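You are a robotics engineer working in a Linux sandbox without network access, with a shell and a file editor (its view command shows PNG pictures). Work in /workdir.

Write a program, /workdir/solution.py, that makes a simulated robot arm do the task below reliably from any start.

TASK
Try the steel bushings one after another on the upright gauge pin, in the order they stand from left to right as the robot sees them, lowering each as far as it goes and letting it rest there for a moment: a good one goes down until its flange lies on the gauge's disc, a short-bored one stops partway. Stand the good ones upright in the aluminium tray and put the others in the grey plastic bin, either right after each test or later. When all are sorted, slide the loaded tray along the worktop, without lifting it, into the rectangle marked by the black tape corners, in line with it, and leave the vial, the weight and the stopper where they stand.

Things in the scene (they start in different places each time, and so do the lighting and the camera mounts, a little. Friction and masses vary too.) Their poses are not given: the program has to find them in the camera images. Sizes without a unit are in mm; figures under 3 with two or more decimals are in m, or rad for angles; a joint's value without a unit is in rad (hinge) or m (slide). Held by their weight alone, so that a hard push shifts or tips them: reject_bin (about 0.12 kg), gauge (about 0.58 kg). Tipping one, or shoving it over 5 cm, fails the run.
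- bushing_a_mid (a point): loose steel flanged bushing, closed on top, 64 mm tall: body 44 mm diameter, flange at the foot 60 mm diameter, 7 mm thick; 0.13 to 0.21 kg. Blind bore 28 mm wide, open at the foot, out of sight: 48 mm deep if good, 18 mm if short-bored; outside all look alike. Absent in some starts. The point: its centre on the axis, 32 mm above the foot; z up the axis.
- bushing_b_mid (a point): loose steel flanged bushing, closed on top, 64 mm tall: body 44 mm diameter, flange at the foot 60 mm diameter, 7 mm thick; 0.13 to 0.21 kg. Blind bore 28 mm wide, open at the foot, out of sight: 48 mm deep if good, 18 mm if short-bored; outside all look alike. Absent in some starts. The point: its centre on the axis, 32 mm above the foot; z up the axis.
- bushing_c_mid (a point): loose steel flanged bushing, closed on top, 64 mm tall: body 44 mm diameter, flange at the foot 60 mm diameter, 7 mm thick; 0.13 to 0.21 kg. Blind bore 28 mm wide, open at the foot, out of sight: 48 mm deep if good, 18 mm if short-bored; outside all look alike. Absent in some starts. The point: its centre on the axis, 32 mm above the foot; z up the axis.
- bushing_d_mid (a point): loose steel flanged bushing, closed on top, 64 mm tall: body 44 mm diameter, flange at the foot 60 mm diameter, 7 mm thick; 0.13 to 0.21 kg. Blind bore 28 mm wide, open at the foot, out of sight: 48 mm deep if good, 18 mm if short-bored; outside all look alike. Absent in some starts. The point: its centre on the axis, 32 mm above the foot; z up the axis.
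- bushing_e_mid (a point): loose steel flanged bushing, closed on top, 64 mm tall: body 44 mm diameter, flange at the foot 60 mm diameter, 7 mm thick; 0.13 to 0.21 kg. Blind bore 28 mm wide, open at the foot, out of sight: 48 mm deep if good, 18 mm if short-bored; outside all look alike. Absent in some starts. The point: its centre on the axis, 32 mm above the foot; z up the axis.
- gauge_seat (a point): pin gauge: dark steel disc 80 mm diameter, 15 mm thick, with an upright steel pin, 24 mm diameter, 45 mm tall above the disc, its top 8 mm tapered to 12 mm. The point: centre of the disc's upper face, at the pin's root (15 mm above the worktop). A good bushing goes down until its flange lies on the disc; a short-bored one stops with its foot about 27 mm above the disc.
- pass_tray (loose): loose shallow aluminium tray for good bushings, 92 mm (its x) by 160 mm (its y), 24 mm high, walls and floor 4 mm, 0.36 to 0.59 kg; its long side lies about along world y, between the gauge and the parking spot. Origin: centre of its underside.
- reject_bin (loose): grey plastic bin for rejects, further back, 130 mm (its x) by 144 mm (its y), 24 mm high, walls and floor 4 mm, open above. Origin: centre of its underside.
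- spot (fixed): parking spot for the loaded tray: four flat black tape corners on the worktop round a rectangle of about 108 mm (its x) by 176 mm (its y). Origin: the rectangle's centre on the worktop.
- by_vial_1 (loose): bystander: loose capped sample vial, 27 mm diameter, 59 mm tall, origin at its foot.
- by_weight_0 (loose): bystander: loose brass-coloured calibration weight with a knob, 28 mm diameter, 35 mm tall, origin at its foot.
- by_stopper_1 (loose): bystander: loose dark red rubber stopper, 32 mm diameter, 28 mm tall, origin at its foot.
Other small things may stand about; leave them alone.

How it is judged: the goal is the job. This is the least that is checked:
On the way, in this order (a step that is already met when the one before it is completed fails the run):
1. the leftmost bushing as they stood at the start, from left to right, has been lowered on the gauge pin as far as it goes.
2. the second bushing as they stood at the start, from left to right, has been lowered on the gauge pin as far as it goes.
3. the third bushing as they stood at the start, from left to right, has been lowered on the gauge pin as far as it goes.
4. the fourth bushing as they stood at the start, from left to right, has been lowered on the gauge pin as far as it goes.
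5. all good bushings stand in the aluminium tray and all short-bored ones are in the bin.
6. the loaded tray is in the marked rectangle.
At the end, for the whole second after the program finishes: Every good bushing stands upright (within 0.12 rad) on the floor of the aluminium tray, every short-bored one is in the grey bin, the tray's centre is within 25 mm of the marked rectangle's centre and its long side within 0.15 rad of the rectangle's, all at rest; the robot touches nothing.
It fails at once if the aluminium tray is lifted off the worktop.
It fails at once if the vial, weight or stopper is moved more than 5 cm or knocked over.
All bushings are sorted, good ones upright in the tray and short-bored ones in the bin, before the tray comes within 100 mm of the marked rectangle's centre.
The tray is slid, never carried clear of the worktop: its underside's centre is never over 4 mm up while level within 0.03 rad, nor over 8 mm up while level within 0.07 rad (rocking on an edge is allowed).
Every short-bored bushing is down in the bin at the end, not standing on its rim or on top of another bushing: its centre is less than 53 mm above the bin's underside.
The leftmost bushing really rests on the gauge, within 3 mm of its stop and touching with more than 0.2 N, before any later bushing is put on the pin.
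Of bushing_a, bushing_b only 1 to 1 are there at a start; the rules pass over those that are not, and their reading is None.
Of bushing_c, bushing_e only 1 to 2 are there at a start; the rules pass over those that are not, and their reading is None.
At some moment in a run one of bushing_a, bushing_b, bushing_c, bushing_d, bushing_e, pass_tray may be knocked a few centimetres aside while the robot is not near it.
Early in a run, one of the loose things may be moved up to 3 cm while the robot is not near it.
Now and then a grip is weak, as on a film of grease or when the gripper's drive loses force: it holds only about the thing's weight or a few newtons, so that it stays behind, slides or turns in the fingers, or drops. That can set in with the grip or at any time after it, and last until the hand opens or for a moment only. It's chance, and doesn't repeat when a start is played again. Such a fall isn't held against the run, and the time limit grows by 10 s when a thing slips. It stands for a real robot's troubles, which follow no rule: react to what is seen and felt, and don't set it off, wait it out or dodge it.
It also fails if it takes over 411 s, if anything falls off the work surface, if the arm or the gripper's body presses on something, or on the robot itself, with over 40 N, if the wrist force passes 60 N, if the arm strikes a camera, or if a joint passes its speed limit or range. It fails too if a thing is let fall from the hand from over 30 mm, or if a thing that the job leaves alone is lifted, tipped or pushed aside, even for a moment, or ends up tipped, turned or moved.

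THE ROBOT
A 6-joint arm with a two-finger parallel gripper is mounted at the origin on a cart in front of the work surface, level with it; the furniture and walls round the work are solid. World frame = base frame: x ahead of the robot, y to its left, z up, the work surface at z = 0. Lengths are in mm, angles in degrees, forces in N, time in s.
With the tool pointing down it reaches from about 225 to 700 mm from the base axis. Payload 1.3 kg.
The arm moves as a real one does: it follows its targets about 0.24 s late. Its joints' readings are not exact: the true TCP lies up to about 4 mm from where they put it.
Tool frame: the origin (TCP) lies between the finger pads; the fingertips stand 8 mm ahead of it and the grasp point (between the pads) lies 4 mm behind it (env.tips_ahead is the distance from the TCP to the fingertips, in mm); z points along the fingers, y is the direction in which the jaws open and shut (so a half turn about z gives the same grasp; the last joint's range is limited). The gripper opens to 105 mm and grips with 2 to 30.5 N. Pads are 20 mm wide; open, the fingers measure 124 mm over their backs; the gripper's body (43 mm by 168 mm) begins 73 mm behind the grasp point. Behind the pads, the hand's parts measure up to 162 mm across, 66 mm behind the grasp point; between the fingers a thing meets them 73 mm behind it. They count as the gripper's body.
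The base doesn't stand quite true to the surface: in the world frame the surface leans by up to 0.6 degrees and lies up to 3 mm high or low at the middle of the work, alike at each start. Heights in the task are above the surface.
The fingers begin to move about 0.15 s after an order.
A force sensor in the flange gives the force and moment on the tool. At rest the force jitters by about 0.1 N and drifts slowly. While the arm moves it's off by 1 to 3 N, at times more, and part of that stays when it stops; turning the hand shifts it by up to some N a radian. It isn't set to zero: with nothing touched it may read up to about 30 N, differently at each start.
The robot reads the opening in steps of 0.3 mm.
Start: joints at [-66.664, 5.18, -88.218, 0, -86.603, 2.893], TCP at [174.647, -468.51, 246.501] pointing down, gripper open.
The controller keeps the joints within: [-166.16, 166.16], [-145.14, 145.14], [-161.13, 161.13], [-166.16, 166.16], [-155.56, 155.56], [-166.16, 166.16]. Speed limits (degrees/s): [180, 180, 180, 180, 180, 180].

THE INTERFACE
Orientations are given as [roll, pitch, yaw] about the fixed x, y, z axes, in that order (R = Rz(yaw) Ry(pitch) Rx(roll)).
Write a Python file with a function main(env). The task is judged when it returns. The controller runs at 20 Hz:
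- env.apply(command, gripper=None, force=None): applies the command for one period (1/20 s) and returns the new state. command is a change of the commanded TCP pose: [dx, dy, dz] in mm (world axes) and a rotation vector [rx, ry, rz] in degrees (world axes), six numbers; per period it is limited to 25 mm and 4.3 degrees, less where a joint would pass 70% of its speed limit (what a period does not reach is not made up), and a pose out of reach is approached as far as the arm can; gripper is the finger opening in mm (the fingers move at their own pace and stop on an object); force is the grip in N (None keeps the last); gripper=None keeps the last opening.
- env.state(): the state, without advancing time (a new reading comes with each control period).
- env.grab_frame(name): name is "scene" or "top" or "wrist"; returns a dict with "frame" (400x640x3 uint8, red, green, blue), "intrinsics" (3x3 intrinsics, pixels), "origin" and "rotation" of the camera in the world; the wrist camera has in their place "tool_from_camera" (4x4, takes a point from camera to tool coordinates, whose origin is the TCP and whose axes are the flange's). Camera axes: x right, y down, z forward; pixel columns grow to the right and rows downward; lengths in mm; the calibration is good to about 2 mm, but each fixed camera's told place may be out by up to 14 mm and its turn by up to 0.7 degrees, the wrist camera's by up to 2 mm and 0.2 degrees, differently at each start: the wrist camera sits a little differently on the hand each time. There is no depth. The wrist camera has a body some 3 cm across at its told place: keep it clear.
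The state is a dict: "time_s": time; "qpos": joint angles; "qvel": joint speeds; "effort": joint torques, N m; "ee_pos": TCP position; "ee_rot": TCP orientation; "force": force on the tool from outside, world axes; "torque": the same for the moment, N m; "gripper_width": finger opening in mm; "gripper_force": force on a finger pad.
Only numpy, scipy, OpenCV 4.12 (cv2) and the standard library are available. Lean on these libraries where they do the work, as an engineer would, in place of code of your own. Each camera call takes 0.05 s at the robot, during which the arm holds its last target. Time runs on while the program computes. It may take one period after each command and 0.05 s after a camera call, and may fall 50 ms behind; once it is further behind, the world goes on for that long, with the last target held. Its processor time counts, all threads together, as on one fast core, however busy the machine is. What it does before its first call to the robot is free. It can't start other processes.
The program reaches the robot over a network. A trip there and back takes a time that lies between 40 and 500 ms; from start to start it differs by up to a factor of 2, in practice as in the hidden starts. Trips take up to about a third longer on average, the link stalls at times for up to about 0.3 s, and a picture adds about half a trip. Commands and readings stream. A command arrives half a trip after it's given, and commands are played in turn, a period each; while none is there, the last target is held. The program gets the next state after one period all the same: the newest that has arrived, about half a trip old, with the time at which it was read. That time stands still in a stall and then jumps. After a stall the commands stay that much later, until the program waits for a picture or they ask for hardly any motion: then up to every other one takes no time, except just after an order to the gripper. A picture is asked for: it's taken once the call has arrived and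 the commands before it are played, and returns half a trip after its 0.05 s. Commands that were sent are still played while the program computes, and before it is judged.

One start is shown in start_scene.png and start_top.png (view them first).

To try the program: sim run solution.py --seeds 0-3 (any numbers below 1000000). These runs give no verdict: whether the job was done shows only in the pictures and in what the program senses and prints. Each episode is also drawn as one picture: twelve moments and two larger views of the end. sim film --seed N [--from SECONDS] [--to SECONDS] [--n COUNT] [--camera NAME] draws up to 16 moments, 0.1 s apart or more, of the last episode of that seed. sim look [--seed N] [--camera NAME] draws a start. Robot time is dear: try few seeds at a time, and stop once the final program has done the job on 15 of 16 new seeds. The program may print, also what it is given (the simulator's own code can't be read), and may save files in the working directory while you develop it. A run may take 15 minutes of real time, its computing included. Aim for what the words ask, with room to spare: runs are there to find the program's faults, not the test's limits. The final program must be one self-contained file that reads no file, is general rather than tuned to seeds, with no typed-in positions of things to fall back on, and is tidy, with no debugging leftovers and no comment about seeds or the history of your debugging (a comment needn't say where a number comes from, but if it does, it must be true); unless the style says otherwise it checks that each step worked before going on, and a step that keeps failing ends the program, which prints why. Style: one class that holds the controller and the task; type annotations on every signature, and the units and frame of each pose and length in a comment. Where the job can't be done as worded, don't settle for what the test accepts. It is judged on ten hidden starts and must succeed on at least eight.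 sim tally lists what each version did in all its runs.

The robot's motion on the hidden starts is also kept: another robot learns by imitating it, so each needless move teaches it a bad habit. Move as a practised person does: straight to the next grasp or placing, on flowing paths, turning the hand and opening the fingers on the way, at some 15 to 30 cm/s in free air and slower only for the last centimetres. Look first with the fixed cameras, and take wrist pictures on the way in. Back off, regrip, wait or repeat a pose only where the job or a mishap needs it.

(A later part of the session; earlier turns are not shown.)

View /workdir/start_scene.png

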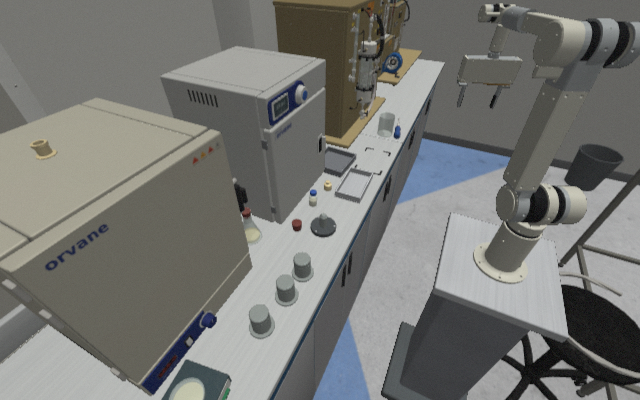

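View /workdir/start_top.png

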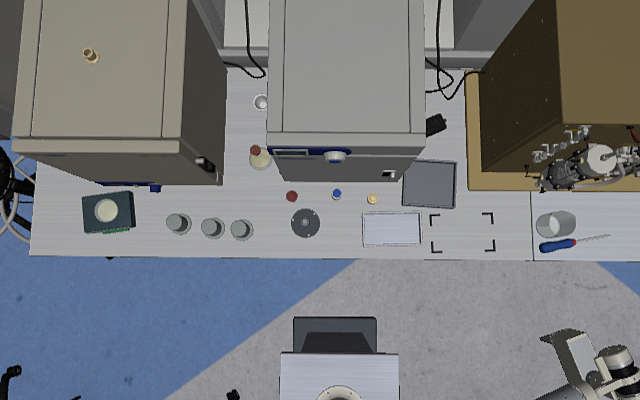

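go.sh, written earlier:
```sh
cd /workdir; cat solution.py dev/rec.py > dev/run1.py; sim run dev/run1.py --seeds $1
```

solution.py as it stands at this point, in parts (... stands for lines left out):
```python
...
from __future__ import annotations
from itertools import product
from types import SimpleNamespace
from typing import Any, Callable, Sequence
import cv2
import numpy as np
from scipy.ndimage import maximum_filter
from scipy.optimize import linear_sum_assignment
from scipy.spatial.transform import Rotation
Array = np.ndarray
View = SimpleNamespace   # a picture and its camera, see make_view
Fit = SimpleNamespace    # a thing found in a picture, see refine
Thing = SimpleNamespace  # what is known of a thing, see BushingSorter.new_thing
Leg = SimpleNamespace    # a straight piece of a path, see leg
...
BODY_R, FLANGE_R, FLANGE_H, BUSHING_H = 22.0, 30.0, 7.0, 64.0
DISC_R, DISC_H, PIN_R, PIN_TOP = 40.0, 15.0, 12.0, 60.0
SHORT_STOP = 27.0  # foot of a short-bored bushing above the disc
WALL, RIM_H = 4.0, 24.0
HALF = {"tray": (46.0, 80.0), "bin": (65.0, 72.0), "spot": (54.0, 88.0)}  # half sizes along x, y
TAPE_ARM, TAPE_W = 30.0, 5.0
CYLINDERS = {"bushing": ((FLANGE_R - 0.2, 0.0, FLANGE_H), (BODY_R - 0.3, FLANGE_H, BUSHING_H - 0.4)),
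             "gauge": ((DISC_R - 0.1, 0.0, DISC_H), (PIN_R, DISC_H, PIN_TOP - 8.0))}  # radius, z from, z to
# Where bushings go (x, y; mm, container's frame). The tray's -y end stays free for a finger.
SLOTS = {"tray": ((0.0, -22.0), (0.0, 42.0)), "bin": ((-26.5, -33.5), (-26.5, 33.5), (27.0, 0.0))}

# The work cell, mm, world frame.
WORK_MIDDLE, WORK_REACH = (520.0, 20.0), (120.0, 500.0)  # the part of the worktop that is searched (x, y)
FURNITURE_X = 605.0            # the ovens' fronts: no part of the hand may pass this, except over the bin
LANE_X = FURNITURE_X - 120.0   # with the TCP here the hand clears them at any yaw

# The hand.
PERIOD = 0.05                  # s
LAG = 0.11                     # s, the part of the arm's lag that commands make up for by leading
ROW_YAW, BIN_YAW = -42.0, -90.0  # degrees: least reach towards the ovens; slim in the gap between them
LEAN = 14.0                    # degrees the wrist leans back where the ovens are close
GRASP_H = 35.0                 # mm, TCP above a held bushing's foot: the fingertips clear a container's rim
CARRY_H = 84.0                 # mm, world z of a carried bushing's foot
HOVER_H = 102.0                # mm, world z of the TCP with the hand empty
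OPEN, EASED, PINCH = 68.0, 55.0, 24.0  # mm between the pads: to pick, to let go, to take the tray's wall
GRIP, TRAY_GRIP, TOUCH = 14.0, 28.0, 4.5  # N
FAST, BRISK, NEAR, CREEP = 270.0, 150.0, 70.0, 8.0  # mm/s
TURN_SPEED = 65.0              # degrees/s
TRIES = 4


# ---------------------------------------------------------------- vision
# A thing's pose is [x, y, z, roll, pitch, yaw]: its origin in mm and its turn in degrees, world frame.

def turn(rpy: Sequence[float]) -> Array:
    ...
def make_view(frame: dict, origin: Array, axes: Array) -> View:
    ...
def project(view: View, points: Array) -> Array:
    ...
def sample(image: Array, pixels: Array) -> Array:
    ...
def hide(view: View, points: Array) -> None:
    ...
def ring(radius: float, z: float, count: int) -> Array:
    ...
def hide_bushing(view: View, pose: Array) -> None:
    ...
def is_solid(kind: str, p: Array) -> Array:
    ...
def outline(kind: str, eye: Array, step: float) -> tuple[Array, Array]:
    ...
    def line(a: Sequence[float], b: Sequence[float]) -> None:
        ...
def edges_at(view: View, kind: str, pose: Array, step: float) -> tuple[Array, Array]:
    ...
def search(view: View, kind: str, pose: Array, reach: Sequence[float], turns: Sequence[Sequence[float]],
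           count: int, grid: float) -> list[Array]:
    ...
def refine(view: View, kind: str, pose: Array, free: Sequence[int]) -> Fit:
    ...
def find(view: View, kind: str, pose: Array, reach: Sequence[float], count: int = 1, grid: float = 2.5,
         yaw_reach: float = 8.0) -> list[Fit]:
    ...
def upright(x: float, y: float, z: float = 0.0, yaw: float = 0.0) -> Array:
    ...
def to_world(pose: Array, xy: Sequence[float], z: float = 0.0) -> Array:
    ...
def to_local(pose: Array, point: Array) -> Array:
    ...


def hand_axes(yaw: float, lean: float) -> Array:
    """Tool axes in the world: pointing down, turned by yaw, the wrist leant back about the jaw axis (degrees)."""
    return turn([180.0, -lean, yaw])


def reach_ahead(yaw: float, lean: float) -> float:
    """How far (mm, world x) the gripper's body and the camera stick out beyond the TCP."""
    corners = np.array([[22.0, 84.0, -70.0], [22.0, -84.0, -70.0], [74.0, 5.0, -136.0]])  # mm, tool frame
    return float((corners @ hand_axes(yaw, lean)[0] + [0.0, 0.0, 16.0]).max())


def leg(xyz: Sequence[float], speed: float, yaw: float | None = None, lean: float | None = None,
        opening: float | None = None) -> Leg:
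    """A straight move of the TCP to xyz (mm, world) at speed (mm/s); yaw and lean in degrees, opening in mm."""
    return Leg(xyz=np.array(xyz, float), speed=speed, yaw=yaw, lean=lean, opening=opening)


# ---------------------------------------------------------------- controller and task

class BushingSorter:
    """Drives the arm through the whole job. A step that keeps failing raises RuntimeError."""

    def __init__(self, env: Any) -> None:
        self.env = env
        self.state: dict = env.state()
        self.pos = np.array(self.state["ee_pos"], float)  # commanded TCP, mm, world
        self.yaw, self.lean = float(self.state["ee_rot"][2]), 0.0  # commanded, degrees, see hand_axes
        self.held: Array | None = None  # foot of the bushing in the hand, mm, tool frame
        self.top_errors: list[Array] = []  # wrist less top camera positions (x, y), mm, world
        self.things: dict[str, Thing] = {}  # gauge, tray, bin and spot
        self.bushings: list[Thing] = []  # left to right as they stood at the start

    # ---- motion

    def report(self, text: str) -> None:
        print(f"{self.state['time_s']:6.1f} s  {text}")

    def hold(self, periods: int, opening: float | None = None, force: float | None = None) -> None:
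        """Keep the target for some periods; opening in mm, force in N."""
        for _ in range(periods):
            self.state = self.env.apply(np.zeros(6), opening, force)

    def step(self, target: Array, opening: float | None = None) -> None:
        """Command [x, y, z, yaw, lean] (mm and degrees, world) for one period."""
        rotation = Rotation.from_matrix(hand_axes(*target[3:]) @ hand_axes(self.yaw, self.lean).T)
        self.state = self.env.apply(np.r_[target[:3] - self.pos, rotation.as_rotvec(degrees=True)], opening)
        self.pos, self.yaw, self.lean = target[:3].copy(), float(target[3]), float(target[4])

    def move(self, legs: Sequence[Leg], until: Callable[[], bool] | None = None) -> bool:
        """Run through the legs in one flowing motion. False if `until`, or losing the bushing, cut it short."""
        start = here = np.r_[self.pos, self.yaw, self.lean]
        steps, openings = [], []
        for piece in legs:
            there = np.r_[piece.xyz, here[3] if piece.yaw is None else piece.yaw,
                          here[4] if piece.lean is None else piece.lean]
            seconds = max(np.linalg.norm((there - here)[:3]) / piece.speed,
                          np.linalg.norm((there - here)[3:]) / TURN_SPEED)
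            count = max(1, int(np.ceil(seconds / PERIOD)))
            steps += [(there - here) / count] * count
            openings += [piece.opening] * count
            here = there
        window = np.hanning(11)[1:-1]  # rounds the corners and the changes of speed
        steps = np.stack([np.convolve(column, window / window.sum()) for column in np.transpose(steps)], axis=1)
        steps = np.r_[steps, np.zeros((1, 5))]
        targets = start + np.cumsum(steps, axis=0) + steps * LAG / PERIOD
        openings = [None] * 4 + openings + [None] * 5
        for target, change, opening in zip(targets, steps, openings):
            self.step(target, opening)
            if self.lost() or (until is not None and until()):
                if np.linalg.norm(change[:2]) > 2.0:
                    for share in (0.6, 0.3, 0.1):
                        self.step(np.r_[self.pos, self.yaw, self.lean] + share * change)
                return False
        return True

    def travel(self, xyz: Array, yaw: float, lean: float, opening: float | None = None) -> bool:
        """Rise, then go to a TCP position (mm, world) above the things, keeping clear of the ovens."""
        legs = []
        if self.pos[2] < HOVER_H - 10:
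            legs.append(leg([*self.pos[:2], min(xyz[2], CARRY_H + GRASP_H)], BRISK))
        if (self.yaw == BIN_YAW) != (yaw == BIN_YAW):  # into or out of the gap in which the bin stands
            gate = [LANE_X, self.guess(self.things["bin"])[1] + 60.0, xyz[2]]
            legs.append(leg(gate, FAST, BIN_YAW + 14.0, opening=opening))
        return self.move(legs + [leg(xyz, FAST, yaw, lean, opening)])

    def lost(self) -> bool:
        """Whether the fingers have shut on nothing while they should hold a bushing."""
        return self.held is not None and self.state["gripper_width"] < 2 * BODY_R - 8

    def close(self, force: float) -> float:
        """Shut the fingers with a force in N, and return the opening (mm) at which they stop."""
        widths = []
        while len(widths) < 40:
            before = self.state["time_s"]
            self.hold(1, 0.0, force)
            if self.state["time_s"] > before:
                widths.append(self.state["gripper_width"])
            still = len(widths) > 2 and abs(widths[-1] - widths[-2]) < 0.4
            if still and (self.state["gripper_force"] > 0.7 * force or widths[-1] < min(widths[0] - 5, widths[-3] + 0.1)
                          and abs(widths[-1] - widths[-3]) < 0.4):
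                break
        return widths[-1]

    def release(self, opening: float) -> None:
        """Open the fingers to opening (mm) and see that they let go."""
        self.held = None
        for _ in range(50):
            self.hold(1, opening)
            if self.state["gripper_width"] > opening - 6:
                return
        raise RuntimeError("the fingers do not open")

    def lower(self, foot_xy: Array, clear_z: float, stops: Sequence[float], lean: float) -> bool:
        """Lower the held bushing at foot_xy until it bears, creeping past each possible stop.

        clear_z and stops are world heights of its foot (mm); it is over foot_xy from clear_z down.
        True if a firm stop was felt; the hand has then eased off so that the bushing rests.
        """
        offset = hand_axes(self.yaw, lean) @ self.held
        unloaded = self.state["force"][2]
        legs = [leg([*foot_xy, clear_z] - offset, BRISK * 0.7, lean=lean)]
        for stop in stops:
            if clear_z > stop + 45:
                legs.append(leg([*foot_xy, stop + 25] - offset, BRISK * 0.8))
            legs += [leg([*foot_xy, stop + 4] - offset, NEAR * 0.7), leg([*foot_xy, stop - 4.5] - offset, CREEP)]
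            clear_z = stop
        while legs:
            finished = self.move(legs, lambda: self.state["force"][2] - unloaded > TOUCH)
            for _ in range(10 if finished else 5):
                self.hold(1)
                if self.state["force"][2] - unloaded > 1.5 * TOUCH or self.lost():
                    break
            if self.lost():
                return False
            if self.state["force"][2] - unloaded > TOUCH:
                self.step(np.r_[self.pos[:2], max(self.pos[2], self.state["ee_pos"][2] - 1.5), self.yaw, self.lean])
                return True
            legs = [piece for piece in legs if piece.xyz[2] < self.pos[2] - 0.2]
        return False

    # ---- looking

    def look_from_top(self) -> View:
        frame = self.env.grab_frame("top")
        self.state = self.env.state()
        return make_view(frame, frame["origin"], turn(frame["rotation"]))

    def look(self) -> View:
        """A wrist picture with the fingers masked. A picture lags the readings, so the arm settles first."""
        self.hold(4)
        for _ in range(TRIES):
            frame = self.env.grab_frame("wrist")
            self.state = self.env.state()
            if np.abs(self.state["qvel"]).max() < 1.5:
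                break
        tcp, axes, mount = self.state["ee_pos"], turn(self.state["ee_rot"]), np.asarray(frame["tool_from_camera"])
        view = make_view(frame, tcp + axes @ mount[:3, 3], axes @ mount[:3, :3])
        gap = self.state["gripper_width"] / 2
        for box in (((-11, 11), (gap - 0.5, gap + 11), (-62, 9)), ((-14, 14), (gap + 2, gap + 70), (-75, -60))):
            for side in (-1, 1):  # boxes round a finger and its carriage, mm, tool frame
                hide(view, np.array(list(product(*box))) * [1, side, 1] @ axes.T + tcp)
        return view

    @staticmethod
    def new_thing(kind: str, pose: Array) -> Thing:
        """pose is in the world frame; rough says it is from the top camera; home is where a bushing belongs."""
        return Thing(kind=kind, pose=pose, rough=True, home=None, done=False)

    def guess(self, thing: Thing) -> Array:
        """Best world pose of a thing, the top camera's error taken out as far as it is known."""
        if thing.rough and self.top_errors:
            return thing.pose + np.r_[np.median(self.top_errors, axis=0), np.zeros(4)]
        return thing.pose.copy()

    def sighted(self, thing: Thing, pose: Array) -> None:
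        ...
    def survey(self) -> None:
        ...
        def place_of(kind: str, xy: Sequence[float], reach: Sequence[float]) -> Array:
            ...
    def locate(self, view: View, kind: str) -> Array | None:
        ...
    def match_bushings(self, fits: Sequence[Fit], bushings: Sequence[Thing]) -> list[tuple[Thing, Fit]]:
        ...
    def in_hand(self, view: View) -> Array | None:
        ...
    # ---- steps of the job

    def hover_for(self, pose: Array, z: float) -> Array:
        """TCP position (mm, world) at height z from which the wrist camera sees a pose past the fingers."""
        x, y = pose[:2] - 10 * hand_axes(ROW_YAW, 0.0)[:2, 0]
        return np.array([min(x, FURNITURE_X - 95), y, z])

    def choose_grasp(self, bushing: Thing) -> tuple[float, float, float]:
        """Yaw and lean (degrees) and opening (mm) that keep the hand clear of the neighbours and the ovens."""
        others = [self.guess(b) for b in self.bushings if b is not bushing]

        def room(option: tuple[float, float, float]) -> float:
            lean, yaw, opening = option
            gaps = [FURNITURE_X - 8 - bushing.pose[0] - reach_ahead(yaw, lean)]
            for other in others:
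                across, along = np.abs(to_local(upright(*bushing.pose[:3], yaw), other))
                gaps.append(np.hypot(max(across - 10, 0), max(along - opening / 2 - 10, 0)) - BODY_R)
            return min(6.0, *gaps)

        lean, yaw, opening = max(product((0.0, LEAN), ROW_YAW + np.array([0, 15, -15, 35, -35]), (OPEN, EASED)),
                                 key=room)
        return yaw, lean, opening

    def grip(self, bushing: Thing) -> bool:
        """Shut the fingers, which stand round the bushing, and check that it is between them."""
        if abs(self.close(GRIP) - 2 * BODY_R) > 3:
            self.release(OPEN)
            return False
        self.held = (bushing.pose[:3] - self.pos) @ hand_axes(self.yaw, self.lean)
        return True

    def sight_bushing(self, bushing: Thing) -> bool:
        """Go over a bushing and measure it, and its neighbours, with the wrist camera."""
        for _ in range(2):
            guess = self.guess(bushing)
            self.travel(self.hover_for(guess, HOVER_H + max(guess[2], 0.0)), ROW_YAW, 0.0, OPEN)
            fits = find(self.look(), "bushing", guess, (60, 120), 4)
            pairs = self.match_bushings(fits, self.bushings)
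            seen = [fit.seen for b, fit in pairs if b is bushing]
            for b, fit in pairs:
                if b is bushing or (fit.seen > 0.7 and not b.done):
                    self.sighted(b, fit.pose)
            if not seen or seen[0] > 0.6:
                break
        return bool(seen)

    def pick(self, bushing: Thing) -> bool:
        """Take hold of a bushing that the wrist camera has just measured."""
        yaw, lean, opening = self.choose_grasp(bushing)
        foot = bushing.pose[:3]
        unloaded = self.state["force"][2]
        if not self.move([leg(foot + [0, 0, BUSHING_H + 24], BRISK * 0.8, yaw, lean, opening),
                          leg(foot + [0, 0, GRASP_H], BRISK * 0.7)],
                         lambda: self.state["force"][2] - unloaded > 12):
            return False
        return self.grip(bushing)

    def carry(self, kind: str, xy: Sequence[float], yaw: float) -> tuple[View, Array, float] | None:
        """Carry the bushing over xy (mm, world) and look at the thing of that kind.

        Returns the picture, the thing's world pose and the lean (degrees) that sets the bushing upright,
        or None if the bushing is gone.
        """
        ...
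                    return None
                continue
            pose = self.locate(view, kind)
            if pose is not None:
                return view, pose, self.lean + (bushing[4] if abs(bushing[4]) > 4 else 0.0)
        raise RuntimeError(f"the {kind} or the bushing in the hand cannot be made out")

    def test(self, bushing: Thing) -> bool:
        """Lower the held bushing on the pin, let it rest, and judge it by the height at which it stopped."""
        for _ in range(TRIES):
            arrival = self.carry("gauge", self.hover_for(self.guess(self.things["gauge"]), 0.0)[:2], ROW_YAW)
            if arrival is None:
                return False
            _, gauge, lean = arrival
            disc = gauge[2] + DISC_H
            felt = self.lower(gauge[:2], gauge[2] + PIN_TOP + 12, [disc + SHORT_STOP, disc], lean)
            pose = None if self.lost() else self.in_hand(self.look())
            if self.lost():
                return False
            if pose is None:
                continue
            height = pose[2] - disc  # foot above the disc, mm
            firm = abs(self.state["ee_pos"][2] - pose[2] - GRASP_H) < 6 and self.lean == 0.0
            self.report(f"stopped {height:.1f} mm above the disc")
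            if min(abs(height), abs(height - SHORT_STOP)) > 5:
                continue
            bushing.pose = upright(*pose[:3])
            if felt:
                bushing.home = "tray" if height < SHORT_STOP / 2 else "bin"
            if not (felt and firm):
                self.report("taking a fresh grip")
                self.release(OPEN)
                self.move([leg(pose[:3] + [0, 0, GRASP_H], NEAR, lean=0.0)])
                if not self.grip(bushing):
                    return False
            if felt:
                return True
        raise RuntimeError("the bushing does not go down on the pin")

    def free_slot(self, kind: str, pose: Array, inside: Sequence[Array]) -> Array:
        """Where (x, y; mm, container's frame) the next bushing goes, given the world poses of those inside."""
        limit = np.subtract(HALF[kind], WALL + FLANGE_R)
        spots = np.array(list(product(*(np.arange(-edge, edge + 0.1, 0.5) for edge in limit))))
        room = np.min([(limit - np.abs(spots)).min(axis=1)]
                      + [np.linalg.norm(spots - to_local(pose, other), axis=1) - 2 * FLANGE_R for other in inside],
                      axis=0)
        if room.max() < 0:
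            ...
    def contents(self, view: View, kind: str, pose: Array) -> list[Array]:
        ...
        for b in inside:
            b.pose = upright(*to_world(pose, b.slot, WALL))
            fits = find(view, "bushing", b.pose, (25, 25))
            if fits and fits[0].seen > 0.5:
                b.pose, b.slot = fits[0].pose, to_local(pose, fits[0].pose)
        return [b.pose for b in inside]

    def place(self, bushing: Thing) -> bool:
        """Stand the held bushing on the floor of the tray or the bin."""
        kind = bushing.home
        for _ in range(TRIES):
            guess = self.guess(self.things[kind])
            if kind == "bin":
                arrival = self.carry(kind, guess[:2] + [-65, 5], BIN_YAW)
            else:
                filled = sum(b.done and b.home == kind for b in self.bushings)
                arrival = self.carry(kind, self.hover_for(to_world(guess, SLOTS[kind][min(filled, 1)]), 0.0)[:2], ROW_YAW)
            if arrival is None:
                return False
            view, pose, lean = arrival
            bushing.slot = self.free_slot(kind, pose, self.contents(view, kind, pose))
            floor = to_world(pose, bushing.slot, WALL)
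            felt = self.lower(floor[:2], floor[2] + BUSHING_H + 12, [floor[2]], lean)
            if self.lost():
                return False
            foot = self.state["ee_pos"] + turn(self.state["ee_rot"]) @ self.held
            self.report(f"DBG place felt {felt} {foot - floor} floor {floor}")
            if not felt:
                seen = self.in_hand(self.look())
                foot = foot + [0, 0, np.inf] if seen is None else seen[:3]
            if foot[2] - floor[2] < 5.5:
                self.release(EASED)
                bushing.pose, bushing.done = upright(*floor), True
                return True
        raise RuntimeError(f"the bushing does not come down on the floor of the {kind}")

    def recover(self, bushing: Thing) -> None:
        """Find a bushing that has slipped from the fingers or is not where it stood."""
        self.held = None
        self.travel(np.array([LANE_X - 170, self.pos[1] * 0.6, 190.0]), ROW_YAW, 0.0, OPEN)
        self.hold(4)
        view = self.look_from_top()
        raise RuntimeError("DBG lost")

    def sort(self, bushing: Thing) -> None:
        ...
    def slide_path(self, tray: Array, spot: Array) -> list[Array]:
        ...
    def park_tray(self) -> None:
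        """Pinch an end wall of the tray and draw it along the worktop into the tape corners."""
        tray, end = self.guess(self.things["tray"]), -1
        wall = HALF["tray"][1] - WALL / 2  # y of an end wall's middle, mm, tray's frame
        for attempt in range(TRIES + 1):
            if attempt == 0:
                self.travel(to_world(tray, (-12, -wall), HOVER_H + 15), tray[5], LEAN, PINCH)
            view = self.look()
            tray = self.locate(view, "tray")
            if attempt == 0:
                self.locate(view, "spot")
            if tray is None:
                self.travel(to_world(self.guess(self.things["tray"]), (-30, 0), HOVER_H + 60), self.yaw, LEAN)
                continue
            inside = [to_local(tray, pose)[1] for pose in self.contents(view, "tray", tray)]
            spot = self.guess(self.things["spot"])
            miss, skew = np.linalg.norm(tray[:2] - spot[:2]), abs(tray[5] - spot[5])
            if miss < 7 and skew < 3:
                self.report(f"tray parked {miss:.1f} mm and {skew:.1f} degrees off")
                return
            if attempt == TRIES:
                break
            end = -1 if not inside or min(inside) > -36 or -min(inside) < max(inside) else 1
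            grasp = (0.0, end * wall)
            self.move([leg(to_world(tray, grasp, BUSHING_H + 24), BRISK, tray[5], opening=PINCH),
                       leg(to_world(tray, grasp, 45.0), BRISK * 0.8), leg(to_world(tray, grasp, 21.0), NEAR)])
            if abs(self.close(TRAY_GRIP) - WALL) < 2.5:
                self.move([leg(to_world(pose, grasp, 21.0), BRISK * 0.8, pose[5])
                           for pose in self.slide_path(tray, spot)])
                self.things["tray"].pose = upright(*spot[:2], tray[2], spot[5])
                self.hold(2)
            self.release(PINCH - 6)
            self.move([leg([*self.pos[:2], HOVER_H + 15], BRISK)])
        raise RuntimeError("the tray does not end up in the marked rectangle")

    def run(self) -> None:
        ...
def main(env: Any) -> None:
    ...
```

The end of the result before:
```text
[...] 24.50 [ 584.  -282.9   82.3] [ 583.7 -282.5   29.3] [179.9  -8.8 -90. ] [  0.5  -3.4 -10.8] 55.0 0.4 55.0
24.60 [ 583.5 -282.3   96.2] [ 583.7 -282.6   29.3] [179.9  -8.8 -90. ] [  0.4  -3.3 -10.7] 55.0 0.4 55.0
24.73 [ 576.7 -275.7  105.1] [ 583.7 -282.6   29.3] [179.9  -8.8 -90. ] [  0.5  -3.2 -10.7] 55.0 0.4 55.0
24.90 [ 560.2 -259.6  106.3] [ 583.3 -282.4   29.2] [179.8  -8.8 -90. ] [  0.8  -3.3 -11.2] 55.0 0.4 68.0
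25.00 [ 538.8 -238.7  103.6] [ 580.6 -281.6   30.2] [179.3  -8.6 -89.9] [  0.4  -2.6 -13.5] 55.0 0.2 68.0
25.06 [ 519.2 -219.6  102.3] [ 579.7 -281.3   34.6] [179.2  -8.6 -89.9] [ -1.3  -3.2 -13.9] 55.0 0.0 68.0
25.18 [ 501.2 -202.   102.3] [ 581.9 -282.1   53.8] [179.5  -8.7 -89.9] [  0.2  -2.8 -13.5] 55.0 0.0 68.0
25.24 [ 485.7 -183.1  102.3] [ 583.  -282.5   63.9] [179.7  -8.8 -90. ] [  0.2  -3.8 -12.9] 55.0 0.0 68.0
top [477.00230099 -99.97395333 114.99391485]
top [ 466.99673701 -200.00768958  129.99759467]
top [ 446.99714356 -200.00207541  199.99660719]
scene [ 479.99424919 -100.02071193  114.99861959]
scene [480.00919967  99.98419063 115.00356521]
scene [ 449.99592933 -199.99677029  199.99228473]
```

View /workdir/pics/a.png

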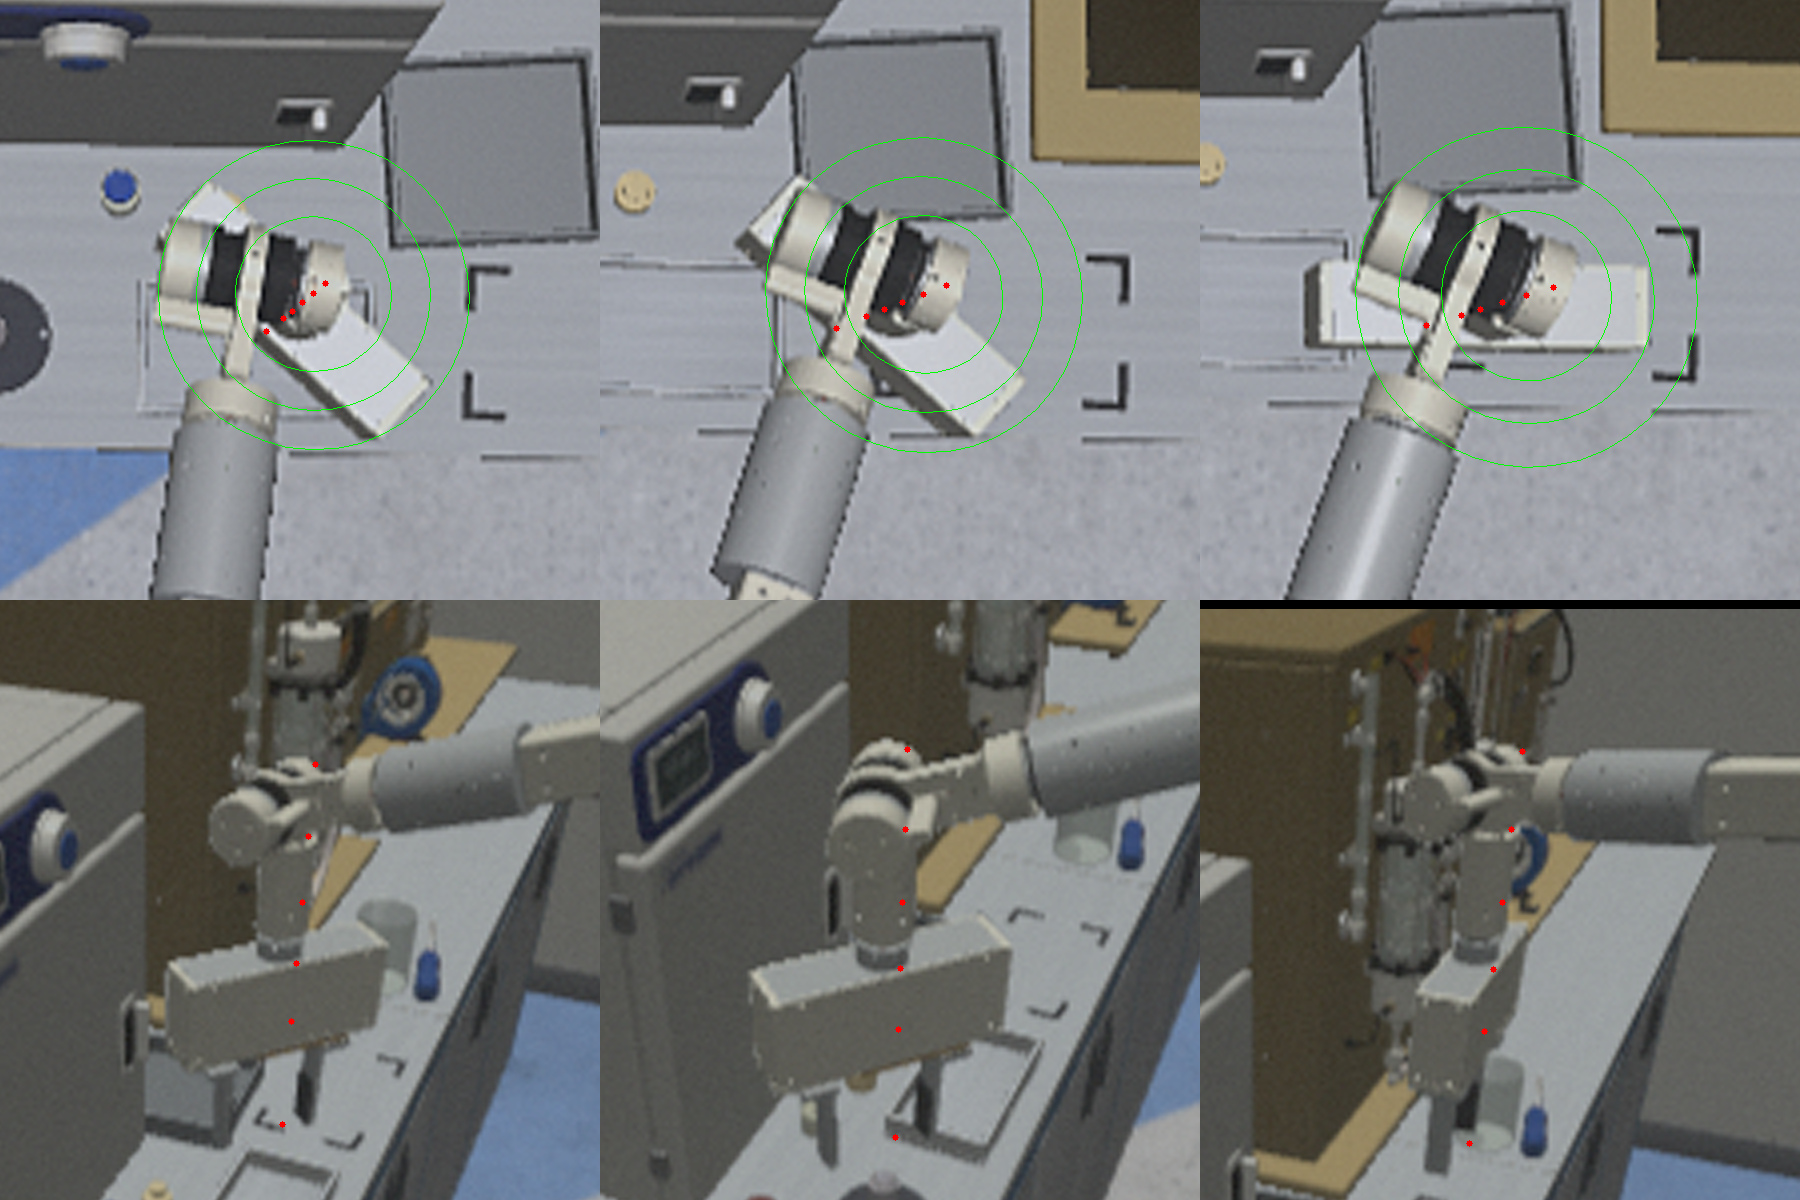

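```bash
cd /workdir; cat > dev/ed.py <<'E'
import re
class Ed:
    def __init__(s): s.t=open('/workdir/solution.py').read()
    def rep(s,a,b):
        assert s.t.count(a)==1,(s.t.count(a),a); s.t=s.t.replace(a,b)
    def fn(s,name,new):
        m=re.search(r'^( *)def %s\('%name,s.t,re.M); ind=m.group(1)
        e=re.search(r'\n\n+(?= {0,%d}\S)'%len(ind),s.t[m.end():])
        s.t=s.t[:m.start()]+new.strip('\n')+s.t[m.end()+e.start():]
    def save(s): open('/workdir/solution.py','w').write(s.t)
E
cat > dev/p1.py <<'E'
from ed import Ed
e=Ed()
e.rep('''SLOTS = {"tray": ((0.0, -22.0), (0.0, 42.0)), "bin": ((-26.5, -33.5), (-26.5, 33.5), (27.0, 0.0))}''',
'''SLOTS = {"tray": ((0.0, 42.0), (0.0, -22.0)), "bin": ((27.0, -2.0), (-27.0, -34.5), (-27.0, 31.0))}''')
a=e.t.index('ROW_YAW, BIN_YAW');b=e.t.index('TURN_SPEED')
e.t=e.t[:a]+'''LEAN = 12.0                    # degrees: the wrist leans back about the jaw axis, away from the ovens
ROW_YAW, BIN_YAW = 38.0, 101.0  # degrees: least reach towards the ovens; slim in the gap between them
GRASP_H = 36.0                 # mm, TCP above a held bushing's foot: the fingertips clear a container's rim
CARRY_H = 120.0                # mm, world z of the TCP with a bushing
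HOVER_H = 102.0                # mm, world z of the TCP with the hand empty
PINCH_H = 24.0                 # mm, TCP above the worktop at the tray's wall: the fingertips clear the flanges
OPEN, EASED, PINCH = 68.0, 57.0, 20.0  # mm between the pads: to pick, to let go, to take the tray's wall
GRIP, TRAY_GRIP, TOUCH = 22.0, 28.0, 4.5  # N
FAST, BRISK, NEAR, GENTLE = 270.0, 150.0, 100.0, 45.0  # mm/s
'''+e.t[b:]
e.fn('reach_ahead','''
def reach_ahead(yaw: float) -> float:
    """How far (mm, world x) the gripper's body and the camera stick out beyond the TCP at a yaw in degrees."""
    corners = np.array([[22.0, 84.0, -70.0], [22.0, -84.0, -70.0], [74.0, 5.0, -136.0]])  # mm, tool frame
    return float((corners @ hand_axes(yaw, LEAN)[0] + [0.0, 0.0, 16.0]).max())
''')
e.rep('''        self.held: Array | None = None''','''        self.clear_z = 0.0  # world z (mm) to which the TCP must rise before it moves sideways
        self.held: Array | None = None''')
e.fn('travel','''
    def travel(self, xyz: Sequence[float], yaw: float, opening: float | None = None) -> bool:
        """Rise, then go to a TCP position (mm, world) above the things, keeping clear of the ovens."""
        legs = []
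        if self.pos[2] < self.clear_z - 10:
            legs = [leg(self.pos + [0, 0, 6], GENTLE * 0.6),
                    leg([*self.pos[:2], max(self.clear_z, min(xyz[2], CARRY_H))], BRISK)]
        if (self.yaw > BIN_YAW - 5) != (yaw > BIN_YAW - 5):  # into or out of the gap in which the bin stands
            gate = [LANE_X, self.guess(self.things["bin"])[1] + 55.0, xyz[2]]
            legs.append(leg(gate, FAST, BIN_YAW - 18.0, LEAN, opening))
        return self.move(legs + [leg(xyz, FAST, yaw, LEAN, opening)])
''')
e.fn('close','''
    def close(self, force: float) -> float:
        """Shut the fingers with a force in N, and return the opening (mm) at which they stop."""
        widths = [self.state["gripper_width"]]
        for _ in range(50):
            before = self.state["time_s"]
            self.hold(1, 0.0, force)
            if self.state["time_s"] > before:
                widths.append(self.state["gripper_width"])
            needed = 2 if self.state["gripper_force"] > 0.7 * force else 4  # readings that must agree
            if widths[-1] < widths[0] - 3 and np.ptp(widths[-needed:]) < 0.6:
                break
        return widths[-1]
''')
e.fn('lower','''
    def lower(self, foot_xy: Array, clear_z: float, depths: Sequence[float], lean: float = LEAN) -> bool:
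        """Lower the held bushing at foot_xy (mm, world) until it bears on something.

        clear_z and depths are world heights of its foot (mm); it is over foot_xy from clear_z down.
        Each depth lies just below a possible stop, and the hand goes no further until the readings, which
        come late, show that it got there. True if a stop was felt; the hand has then eased off.
        """
        offset = hand_axes(self.yaw, lean) @ self.held
        unloaded = self.state["force"][2]
        legs = [leg([*foot_xy, clear_z] - offset, NEAR * 1.2, lean=lean)]
        for depth in depths:
            if clear_z > depth + 20:
                legs.append(leg([*foot_xy, depth + 12] - offset, NEAR))
            self.move(legs + [leg([*foot_xy, depth] - offset, GENTLE)],
                      lambda: self.state["force"][2] - unloaded > 2 * TOUCH)
            for _ in range(40):
                self.hold(1)
                gap = self.state["ee_pos"][2] - self.pos[2]
                if self.lost():
                    return False
                if self.state["force"][2] - unloaded > TOUCH and self.state["qvel"][1:3].max() < 1.5 and gap > 0.5:
                    self.hold(2)
                    if self.state["force"][2] - unloaded > TOUCH:
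                        self.step(np.r_[self.pos[:2], self.state["ee_pos"][2] - 0.5, self.yaw, self.lean])
                        return True
                if gap < 0.9 and self.state["force"][2] - unloaded < TOUCH / 2:
                    break
            legs, clear_z = [], depth
        return False
''')
e.rep('''self.state["qvel"][1:3].max() < 1.5''','''self.still()''')
e.rep('''np.abs(self.state["qvel"]).max() < 1.5''','''self.still()''')
e.rep('''    def lost(self)''','''    def still(self) -> bool:
        return np.abs(self.state["qvel"]).max() < 1.5

    def lost(self)''')
e.fn('hover_for','''
    @staticmethod
    def hover_for(pose: Array, z: float) -> Array:
        """TCP position (mm, world) at height z from which the wrist camera sees a pose past the hand."""
        return np.array([min(pose[0] - 16, FURNITURE_X - 85), pose[1] - 4, z])
''')
e.fn('choose_grasp','''
    def choose_grasp(self, bushing: Thing) -> tuple[float, float]:
        """Yaw (degrees) and opening (mm) that keep the hand clear of the neighbours and the ovens."""
        others = [self.guess(b) for b in self.bushings if b is not bushing]

        def room(option: tuple[float, float]) -> float:
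            yaw, opening = option
            gaps = [FURNITURE_X - 8 - bushing.pose[0] - reach_ahead(yaw)]
            for other in others:
                across, along = np.abs(to_local(upright(*bushing.pose[:3], yaw), other) + [3, 0])
                gaps.append(np.hypot(max(across - 13, 0), max(along - opening / 2 - 10, 0)) - BODY_R)
            return min(5.0, *gaps)

        return max(product(ROW_YAW + np.array([0, -12, 15, -30, 32, -55]), (OPEN, EASED)), key=room)
''')
e.rep('''        self.held = (bushing.pose[:3] - self.pos) @''','''        self.held = (bushing.pose[:3] - self.pos) @''')
e.rep("ROW_YAW, 0.0, OPEN)\n            fits","ROW_YAW, OPEN)\n            fits")
e.fn('pick','''
    def pick(self, bushing: Thing) -> bool:
        """Take hold of a bushing that the wrist camera has just measured."""
        yaw, opening = self.choose_grasp(bushing)
        foot = bushing.pose[:3]
        self.clear_z = foot[2] + BUSHING_H + 22
        unloaded = self.state["force"][2]
        if not self.move([leg([*foot[:2], self.clear_z], NEAR * 1.2, yaw, LEAN, opening),
                          leg(foot + [0, 0, GRASP_H], NEAR)], lambda: self.state["force"][2] - unloaded > 12):
            return False
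        return self.grip(bushing)
''')
e.fn('carry','''
    def carry(self, kind: str, xy: Sequence[float], yaw: float) -> tuple[View, Array, Array] | None:
        """Carry the bushing over xy (mm, world) and look at the thing of that kind.

        Returns the picture and the world poses of the thing and the bushing, or None if the bushing is gone.
        """
        for attempt in range(TRIES):
            if not self.travel([*xy, CARRY_H + 25 * attempt], yaw):
                return None
            view = self.look()
            bushing = self.in_hand(view)
            if self.lost():
                return None
            pose = None if bushing is None else self.locate(view, kind)
            if pose is not None:
                return view, pose, bushing
        raise RuntimeError(f"the {kind} or the bushing in the hand cannot be made out")
''')
e.fn('test','''
    def test(self, bushing: Thing) -> bool:
        """Lower the held bushing on the pin, let it rest, and judge it by the height at which it stopped."""
        for _ in range(TRIES):
            arrival = self.carry("gauge", self.hover_for(self.guess(self.things["gauge"]), 0.0)[:2], ROW_YAW)
            if arrival is None:
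                return False
            _, gauge, pose = arrival
            disc = gauge[2] + DISC_H
            lean = LEAN + (np.clip(pose[4], -20, 20) if abs(pose[4]) > 4 else 0.0)  # sets a tilted bushing upright
            felt = self.lower(gauge[:2], gauge[2] + PIN_TOP + 12, [disc + SHORT_STOP - 3, disc - 2.5, disc - 6], lean)
            self.clear_z = CARRY_H
            pose = None if self.lost() else self.in_hand(self.look())
            if self.lost():
                return False
            if pose is None:
                continue
            height = pose[2] - disc  # foot above the disc, mm
            self.report(f"stopped {height:.1f} mm above the disc DBG {felt} {self.held} {pose[4]:.1f} {gauge[:3]} {self.state['force'][2]:.1f}")
            if min(abs(height), abs(height - SHORT_STOP)) > 5:
                continue
            bushing.pose = upright(*pose[:3])
            self.clear_z = pose[2] + BUSHING_H + 22
            if felt:
                bushing.home = "tray" if height < SHORT_STOP / 2 else "bin"
            if not felt or lean != LEAN or abs(self.state["ee_pos"][2] - pose[2] - GRASP_H) > 6:
                self.report("it has moved in the fingers: taking a fresh grip")
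                self.release(OPEN)
                self.move([leg(pose[:3] + [0, 0, GRASP_H], GENTLE, lean=LEAN)])
                if not self.grip(bushing):
                    return False
            if felt:
                return True
        raise RuntimeError("the bushing does not go down on the pin")
''')
e.fn('place','''
    def place(self, bushing: Thing) -> bool:
        """Stand the held bushing on the floor of the tray or the bin."""
        kind = bushing.home
        for _ in range(TRIES):
            guess = self.guess(self.things[kind])
            if kind == "bin":
                arrival = self.carry(kind, guess[:2] + [-65, -12], BIN_YAW)
            else:
                slot = SLOTS[kind][any(b.done and b.home == kind for b in self.bushings)]
                arrival = self.carry(kind, self.hover_for(to_world(guess, slot), 0.0)[:2], ROW_YAW)
            if arrival is None:
                return False
            view, pose, _ = arrival
            bushing.slot = self.free_slot(kind, pose, self.contents(view, kind, pose))
            floor = np.r_[to_world(pose, bushing.slot)[:2], self.things["gauge"].pose[2] + WALL]
            self.clear_z = floor[2] + BUSHING_H + 22
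            felt = self.lower(floor[:2], floor[2] + BUSHING_H + 12, [floor[2] - 3, floor[2] - 7])
            foot = None if self.lost() else self.state["ee_pos"] + turn(self.state["ee_rot"]) @ self.held
            self.report(f"DBG place felt {felt} {foot - floor} floor {floor} slot {bushing.slot} {pose[[0,1,2,5]]}")
            if foot is not None and not felt:
                foot = self.in_hand(self.look())
            if self.lost():
                return False
            if foot is not None and foot[2] - floor[2] < 5.5:
                self.release(EASED)
                bushing.pose, bushing.done = upright(*floor), True
                return True
        raise RuntimeError(f"the bushing does not come down on the floor of the {kind}")
''')
e.rep("190.0]), ROW_YAW, 0.0, OPEN)","190.0]), ROW_YAW, OPEN)")
e.rep("tray[5], LEAN, PINCH)","tray[5], PINCH)")
e.rep("self.yaw, LEAN)\n                continue","self.yaw)\n                continue")
e.rep("leg(to_world(tray, grasp, 45.0), BRISK * 0.8), leg(to_world(tray, grasp, 21.0), NEAR)])","leg(to_world(tray, grasp, PINCH_H), NEAR)])")
e.rep("leg(to_world(pose, grasp, 21.0), BRISK * 0.8,","leg(to_world(pose, grasp, PINCH_H), BRISK,")
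e.rep("self.release(PINCH - 6)","self.release(PINCH)")
e.rep('''            spot = self.guess(self.things["spot"])
''','''            spot = self.guess(self.things["spot"])
            tray[2] = self.things["gauge"].pose[2] + 1.0
''')
e.save()
E
PYTHONPATH=dev python3 dev/p1.py; sed -i 's/^_main=main/np.set_printoptions(precision=1,suppress=True,linewidth=200)\n_main=main/' dev/rec.py; bash dev/go.sh 2,6,7
```

```text
seed 2: ran (93.4 s, 0.84 s of it while the program computed)
  peaks (forces smoothed over 0.04 s; joint_speed as a share of its limit): {'wrist_N': 16.8, 'joint_speed': 0.45}
  printed:
    REC 355
      14.7 s  stopped 28.9 mm above the disc DBG True [-7.9  0.7 34.6] 0.4 [506.8  87.   -6.2] -6.0
      21.1 s  DBG place felt True [ 1.2 -0.6  2. ] floor [ 637.6 -250.8   -2.2] slot [27. -2.] [ 610.5 -250.2   -0.8    3.1]
      21.9 s  bushing 1 of 4 is in the bin
      35.4 s  stopped 28.5 mm above the disc DBG True [-7.6  0.7 34. ] 0.4 [504.7  86.5  -5.8] -6.5
      41.5 s  DBG place felt True [ 1.3 -0.8  2.1] floor [ 585.3 -286.2   -1.8] slot [-27.  -34.5] [ 610.4 -250.3   -0.6    3.1]
      42.2 s  bushing 2 of 4 is in the bin
      56.2 s  stopped 2.0 mm above the disc DBG True [-7.7  0.7 32.5] 0.8 [502.1  85.9  -6.1] -5.9
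      61.7 s  DBG place felt True [ 4.2 -0.   2.7] floor [456.1 -36.4  -2.1] slot [ 0. 42.] [453.4 -78.4   0.2  -3.7]
      62.5 s  bushing 3 of 4 is in the tray
      73.2 s  stopped 29.0 mm above the disc DBG True [-8.5  0.7 34.8] 0.7 [499.4  85.4  -6.2] -4.8
      79.2 s  DBG place felt True [ 1.2 -0.5  2.3] floor [ 581.3 -220.8   -2.2] slot [-27.  31.] [ 609.9 -250.3   -1.9    3.1]
      80.0 s  bushing 4 of 4 is in the bin
      91.8 s  tray parked 1.2 mm and 0.1 degrees off
seed 6: ran (87.42 s, 0.56 s of it while the program computed)
  peaks (forces smoothed over 0.04 s; joint_speed as a share of its limit): {'wrist_N': 16.17, 'joint_speed': 0.46}
  printed:
    REC 4283
      12.8 s  stopped 29.1 mm above the disc DBG True [-9.1  1.1 35.3] 0.7 [479.3  79.8  -4. ] 6.6
      18.6 s  DBG place felt True [ 1.2 -0.7  1.8] floor [ 642.6 -264.1    0. ] slot [27. -2.] [ 615.5 -263.8    1.4    3.7]
      19.1 s  bushing 1 of 4 is in the bin
      30.8 s  stopped 28.6 mm above the disc DBG True [-5.7  1.2 30.9] 0.2 [476.9  79.5  -3.5] 3.2
      38.6 s  DBG place felt True [-0.1  0.2 -3.2] floor [ 594.5 -294.3    0.5] slot [-27.  -34.5] [ 618.  -257.3    1.2    5.7]
      39.2 s  bushing 2 of 4 is in the bin
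      53.9 s  stopped 1.3 mm above the disc DBG True [-6.4  1.2 30.5] 0.8 [477.3  79.5  -3.3] 11.7
      58.4 s  DBG place felt True [ 2.9 -0.2  2.1] floor [474.3 -59.6   0.7] slot [ 0. 42.] [ 473.9 -101.6    1.7   -0.6]
      58.9 s  bushing 3 of 4 is in the tray
      68.3 s  stopped 28.9 mm above the disc DBG True [-8.2  1.1 34.9] 0.8 [472.7  79.1  -3.5] 7.5
      73.7 s  DBG place felt True [ 0.9 -0.5  1.5] floor [ 583.5 -230.     0.5] slot [-27.  31.] [ 612.6 -259.     1.6    4.1]
      74.3 s  bushing 4 of 4 is in the bin
      85.9 s  tray parked 1.8 mm and 0.3 degrees off
seed 7: ran (87.43 s, 0.47 s of it while the program computed)
  peaks (forces smoothed over 0.04 s; joint_speed as a share of its limit): {'wrist_N': 17.38, 'joint_speed': 0.45}
  printed:
    REC 2457
      15.3 s  stopped 1.7 mm above the disc DBG True [-9.2 -0.  35.1] 1.0 [496.1  67.9  -4.8] 7.0
      20.0 s  DBG place felt True [ 3.3 -0.2  2.3] floor [479.6 -55.7  -0.8] slot [ 0. 42.] [479.7 -97.7   1.7   0.2]
      20.7 s  bushing 1 of 4 is in the tray
      32.0 s  stopped 28.7 mm above the disc DBG True [-8.8 -0.  35.3] 1.0 [493.9  67.6  -4.8] 7.2
      38.0 s  DBG place felt True [ 1.5 -0.8  2. ] floor [ 640.5 -269.1   -0.8] slot [27. -2.] [ 613.6 -265.9    1.5   -2.7]
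      38.7 s  bushing 2 of 4 is in the bin
      52.2 s  stopped 1.8 mm above the disc DBG True [-7.9 -0.  34.2] 0.9 [492.7  67.4  -4.8] 7.3
      57.2 s  DBG place felt True [ 3.3 -0.6  2.7] floor [ 479.4 -119.9   -0.8] slot [  0. -22.] [479.3 -97.9   0.1   0.2]
      58.0 s  bushing 3 of 4 is in the tray
      68.5 s  stopped 28.3 mm above the disc DBG True [-8.5 -0.1 35.3] 0.9 [490.4  67.1  -4.4] 7.5
      74.2 s  DBG place felt True [ 1.2 -0.9  2. ] floor [ 584.5 -299.2   -0.4] slot [-27.  -34.5] [ 613.1 -266.     0.7   -2.7]
      75.0 s  bushing 4 of 4 is in the bin
      85.9 s  tray parked 2.1 mm and 0.2 degrees off
seed 2 drawn, picture: /workdir/pics/film_21_2.png
seed 6 drawn, picture: /workdir/pics/film_21_6.png
seed 7 drawn, picture: /workdir/pics/film_21_7.png
3 run
```

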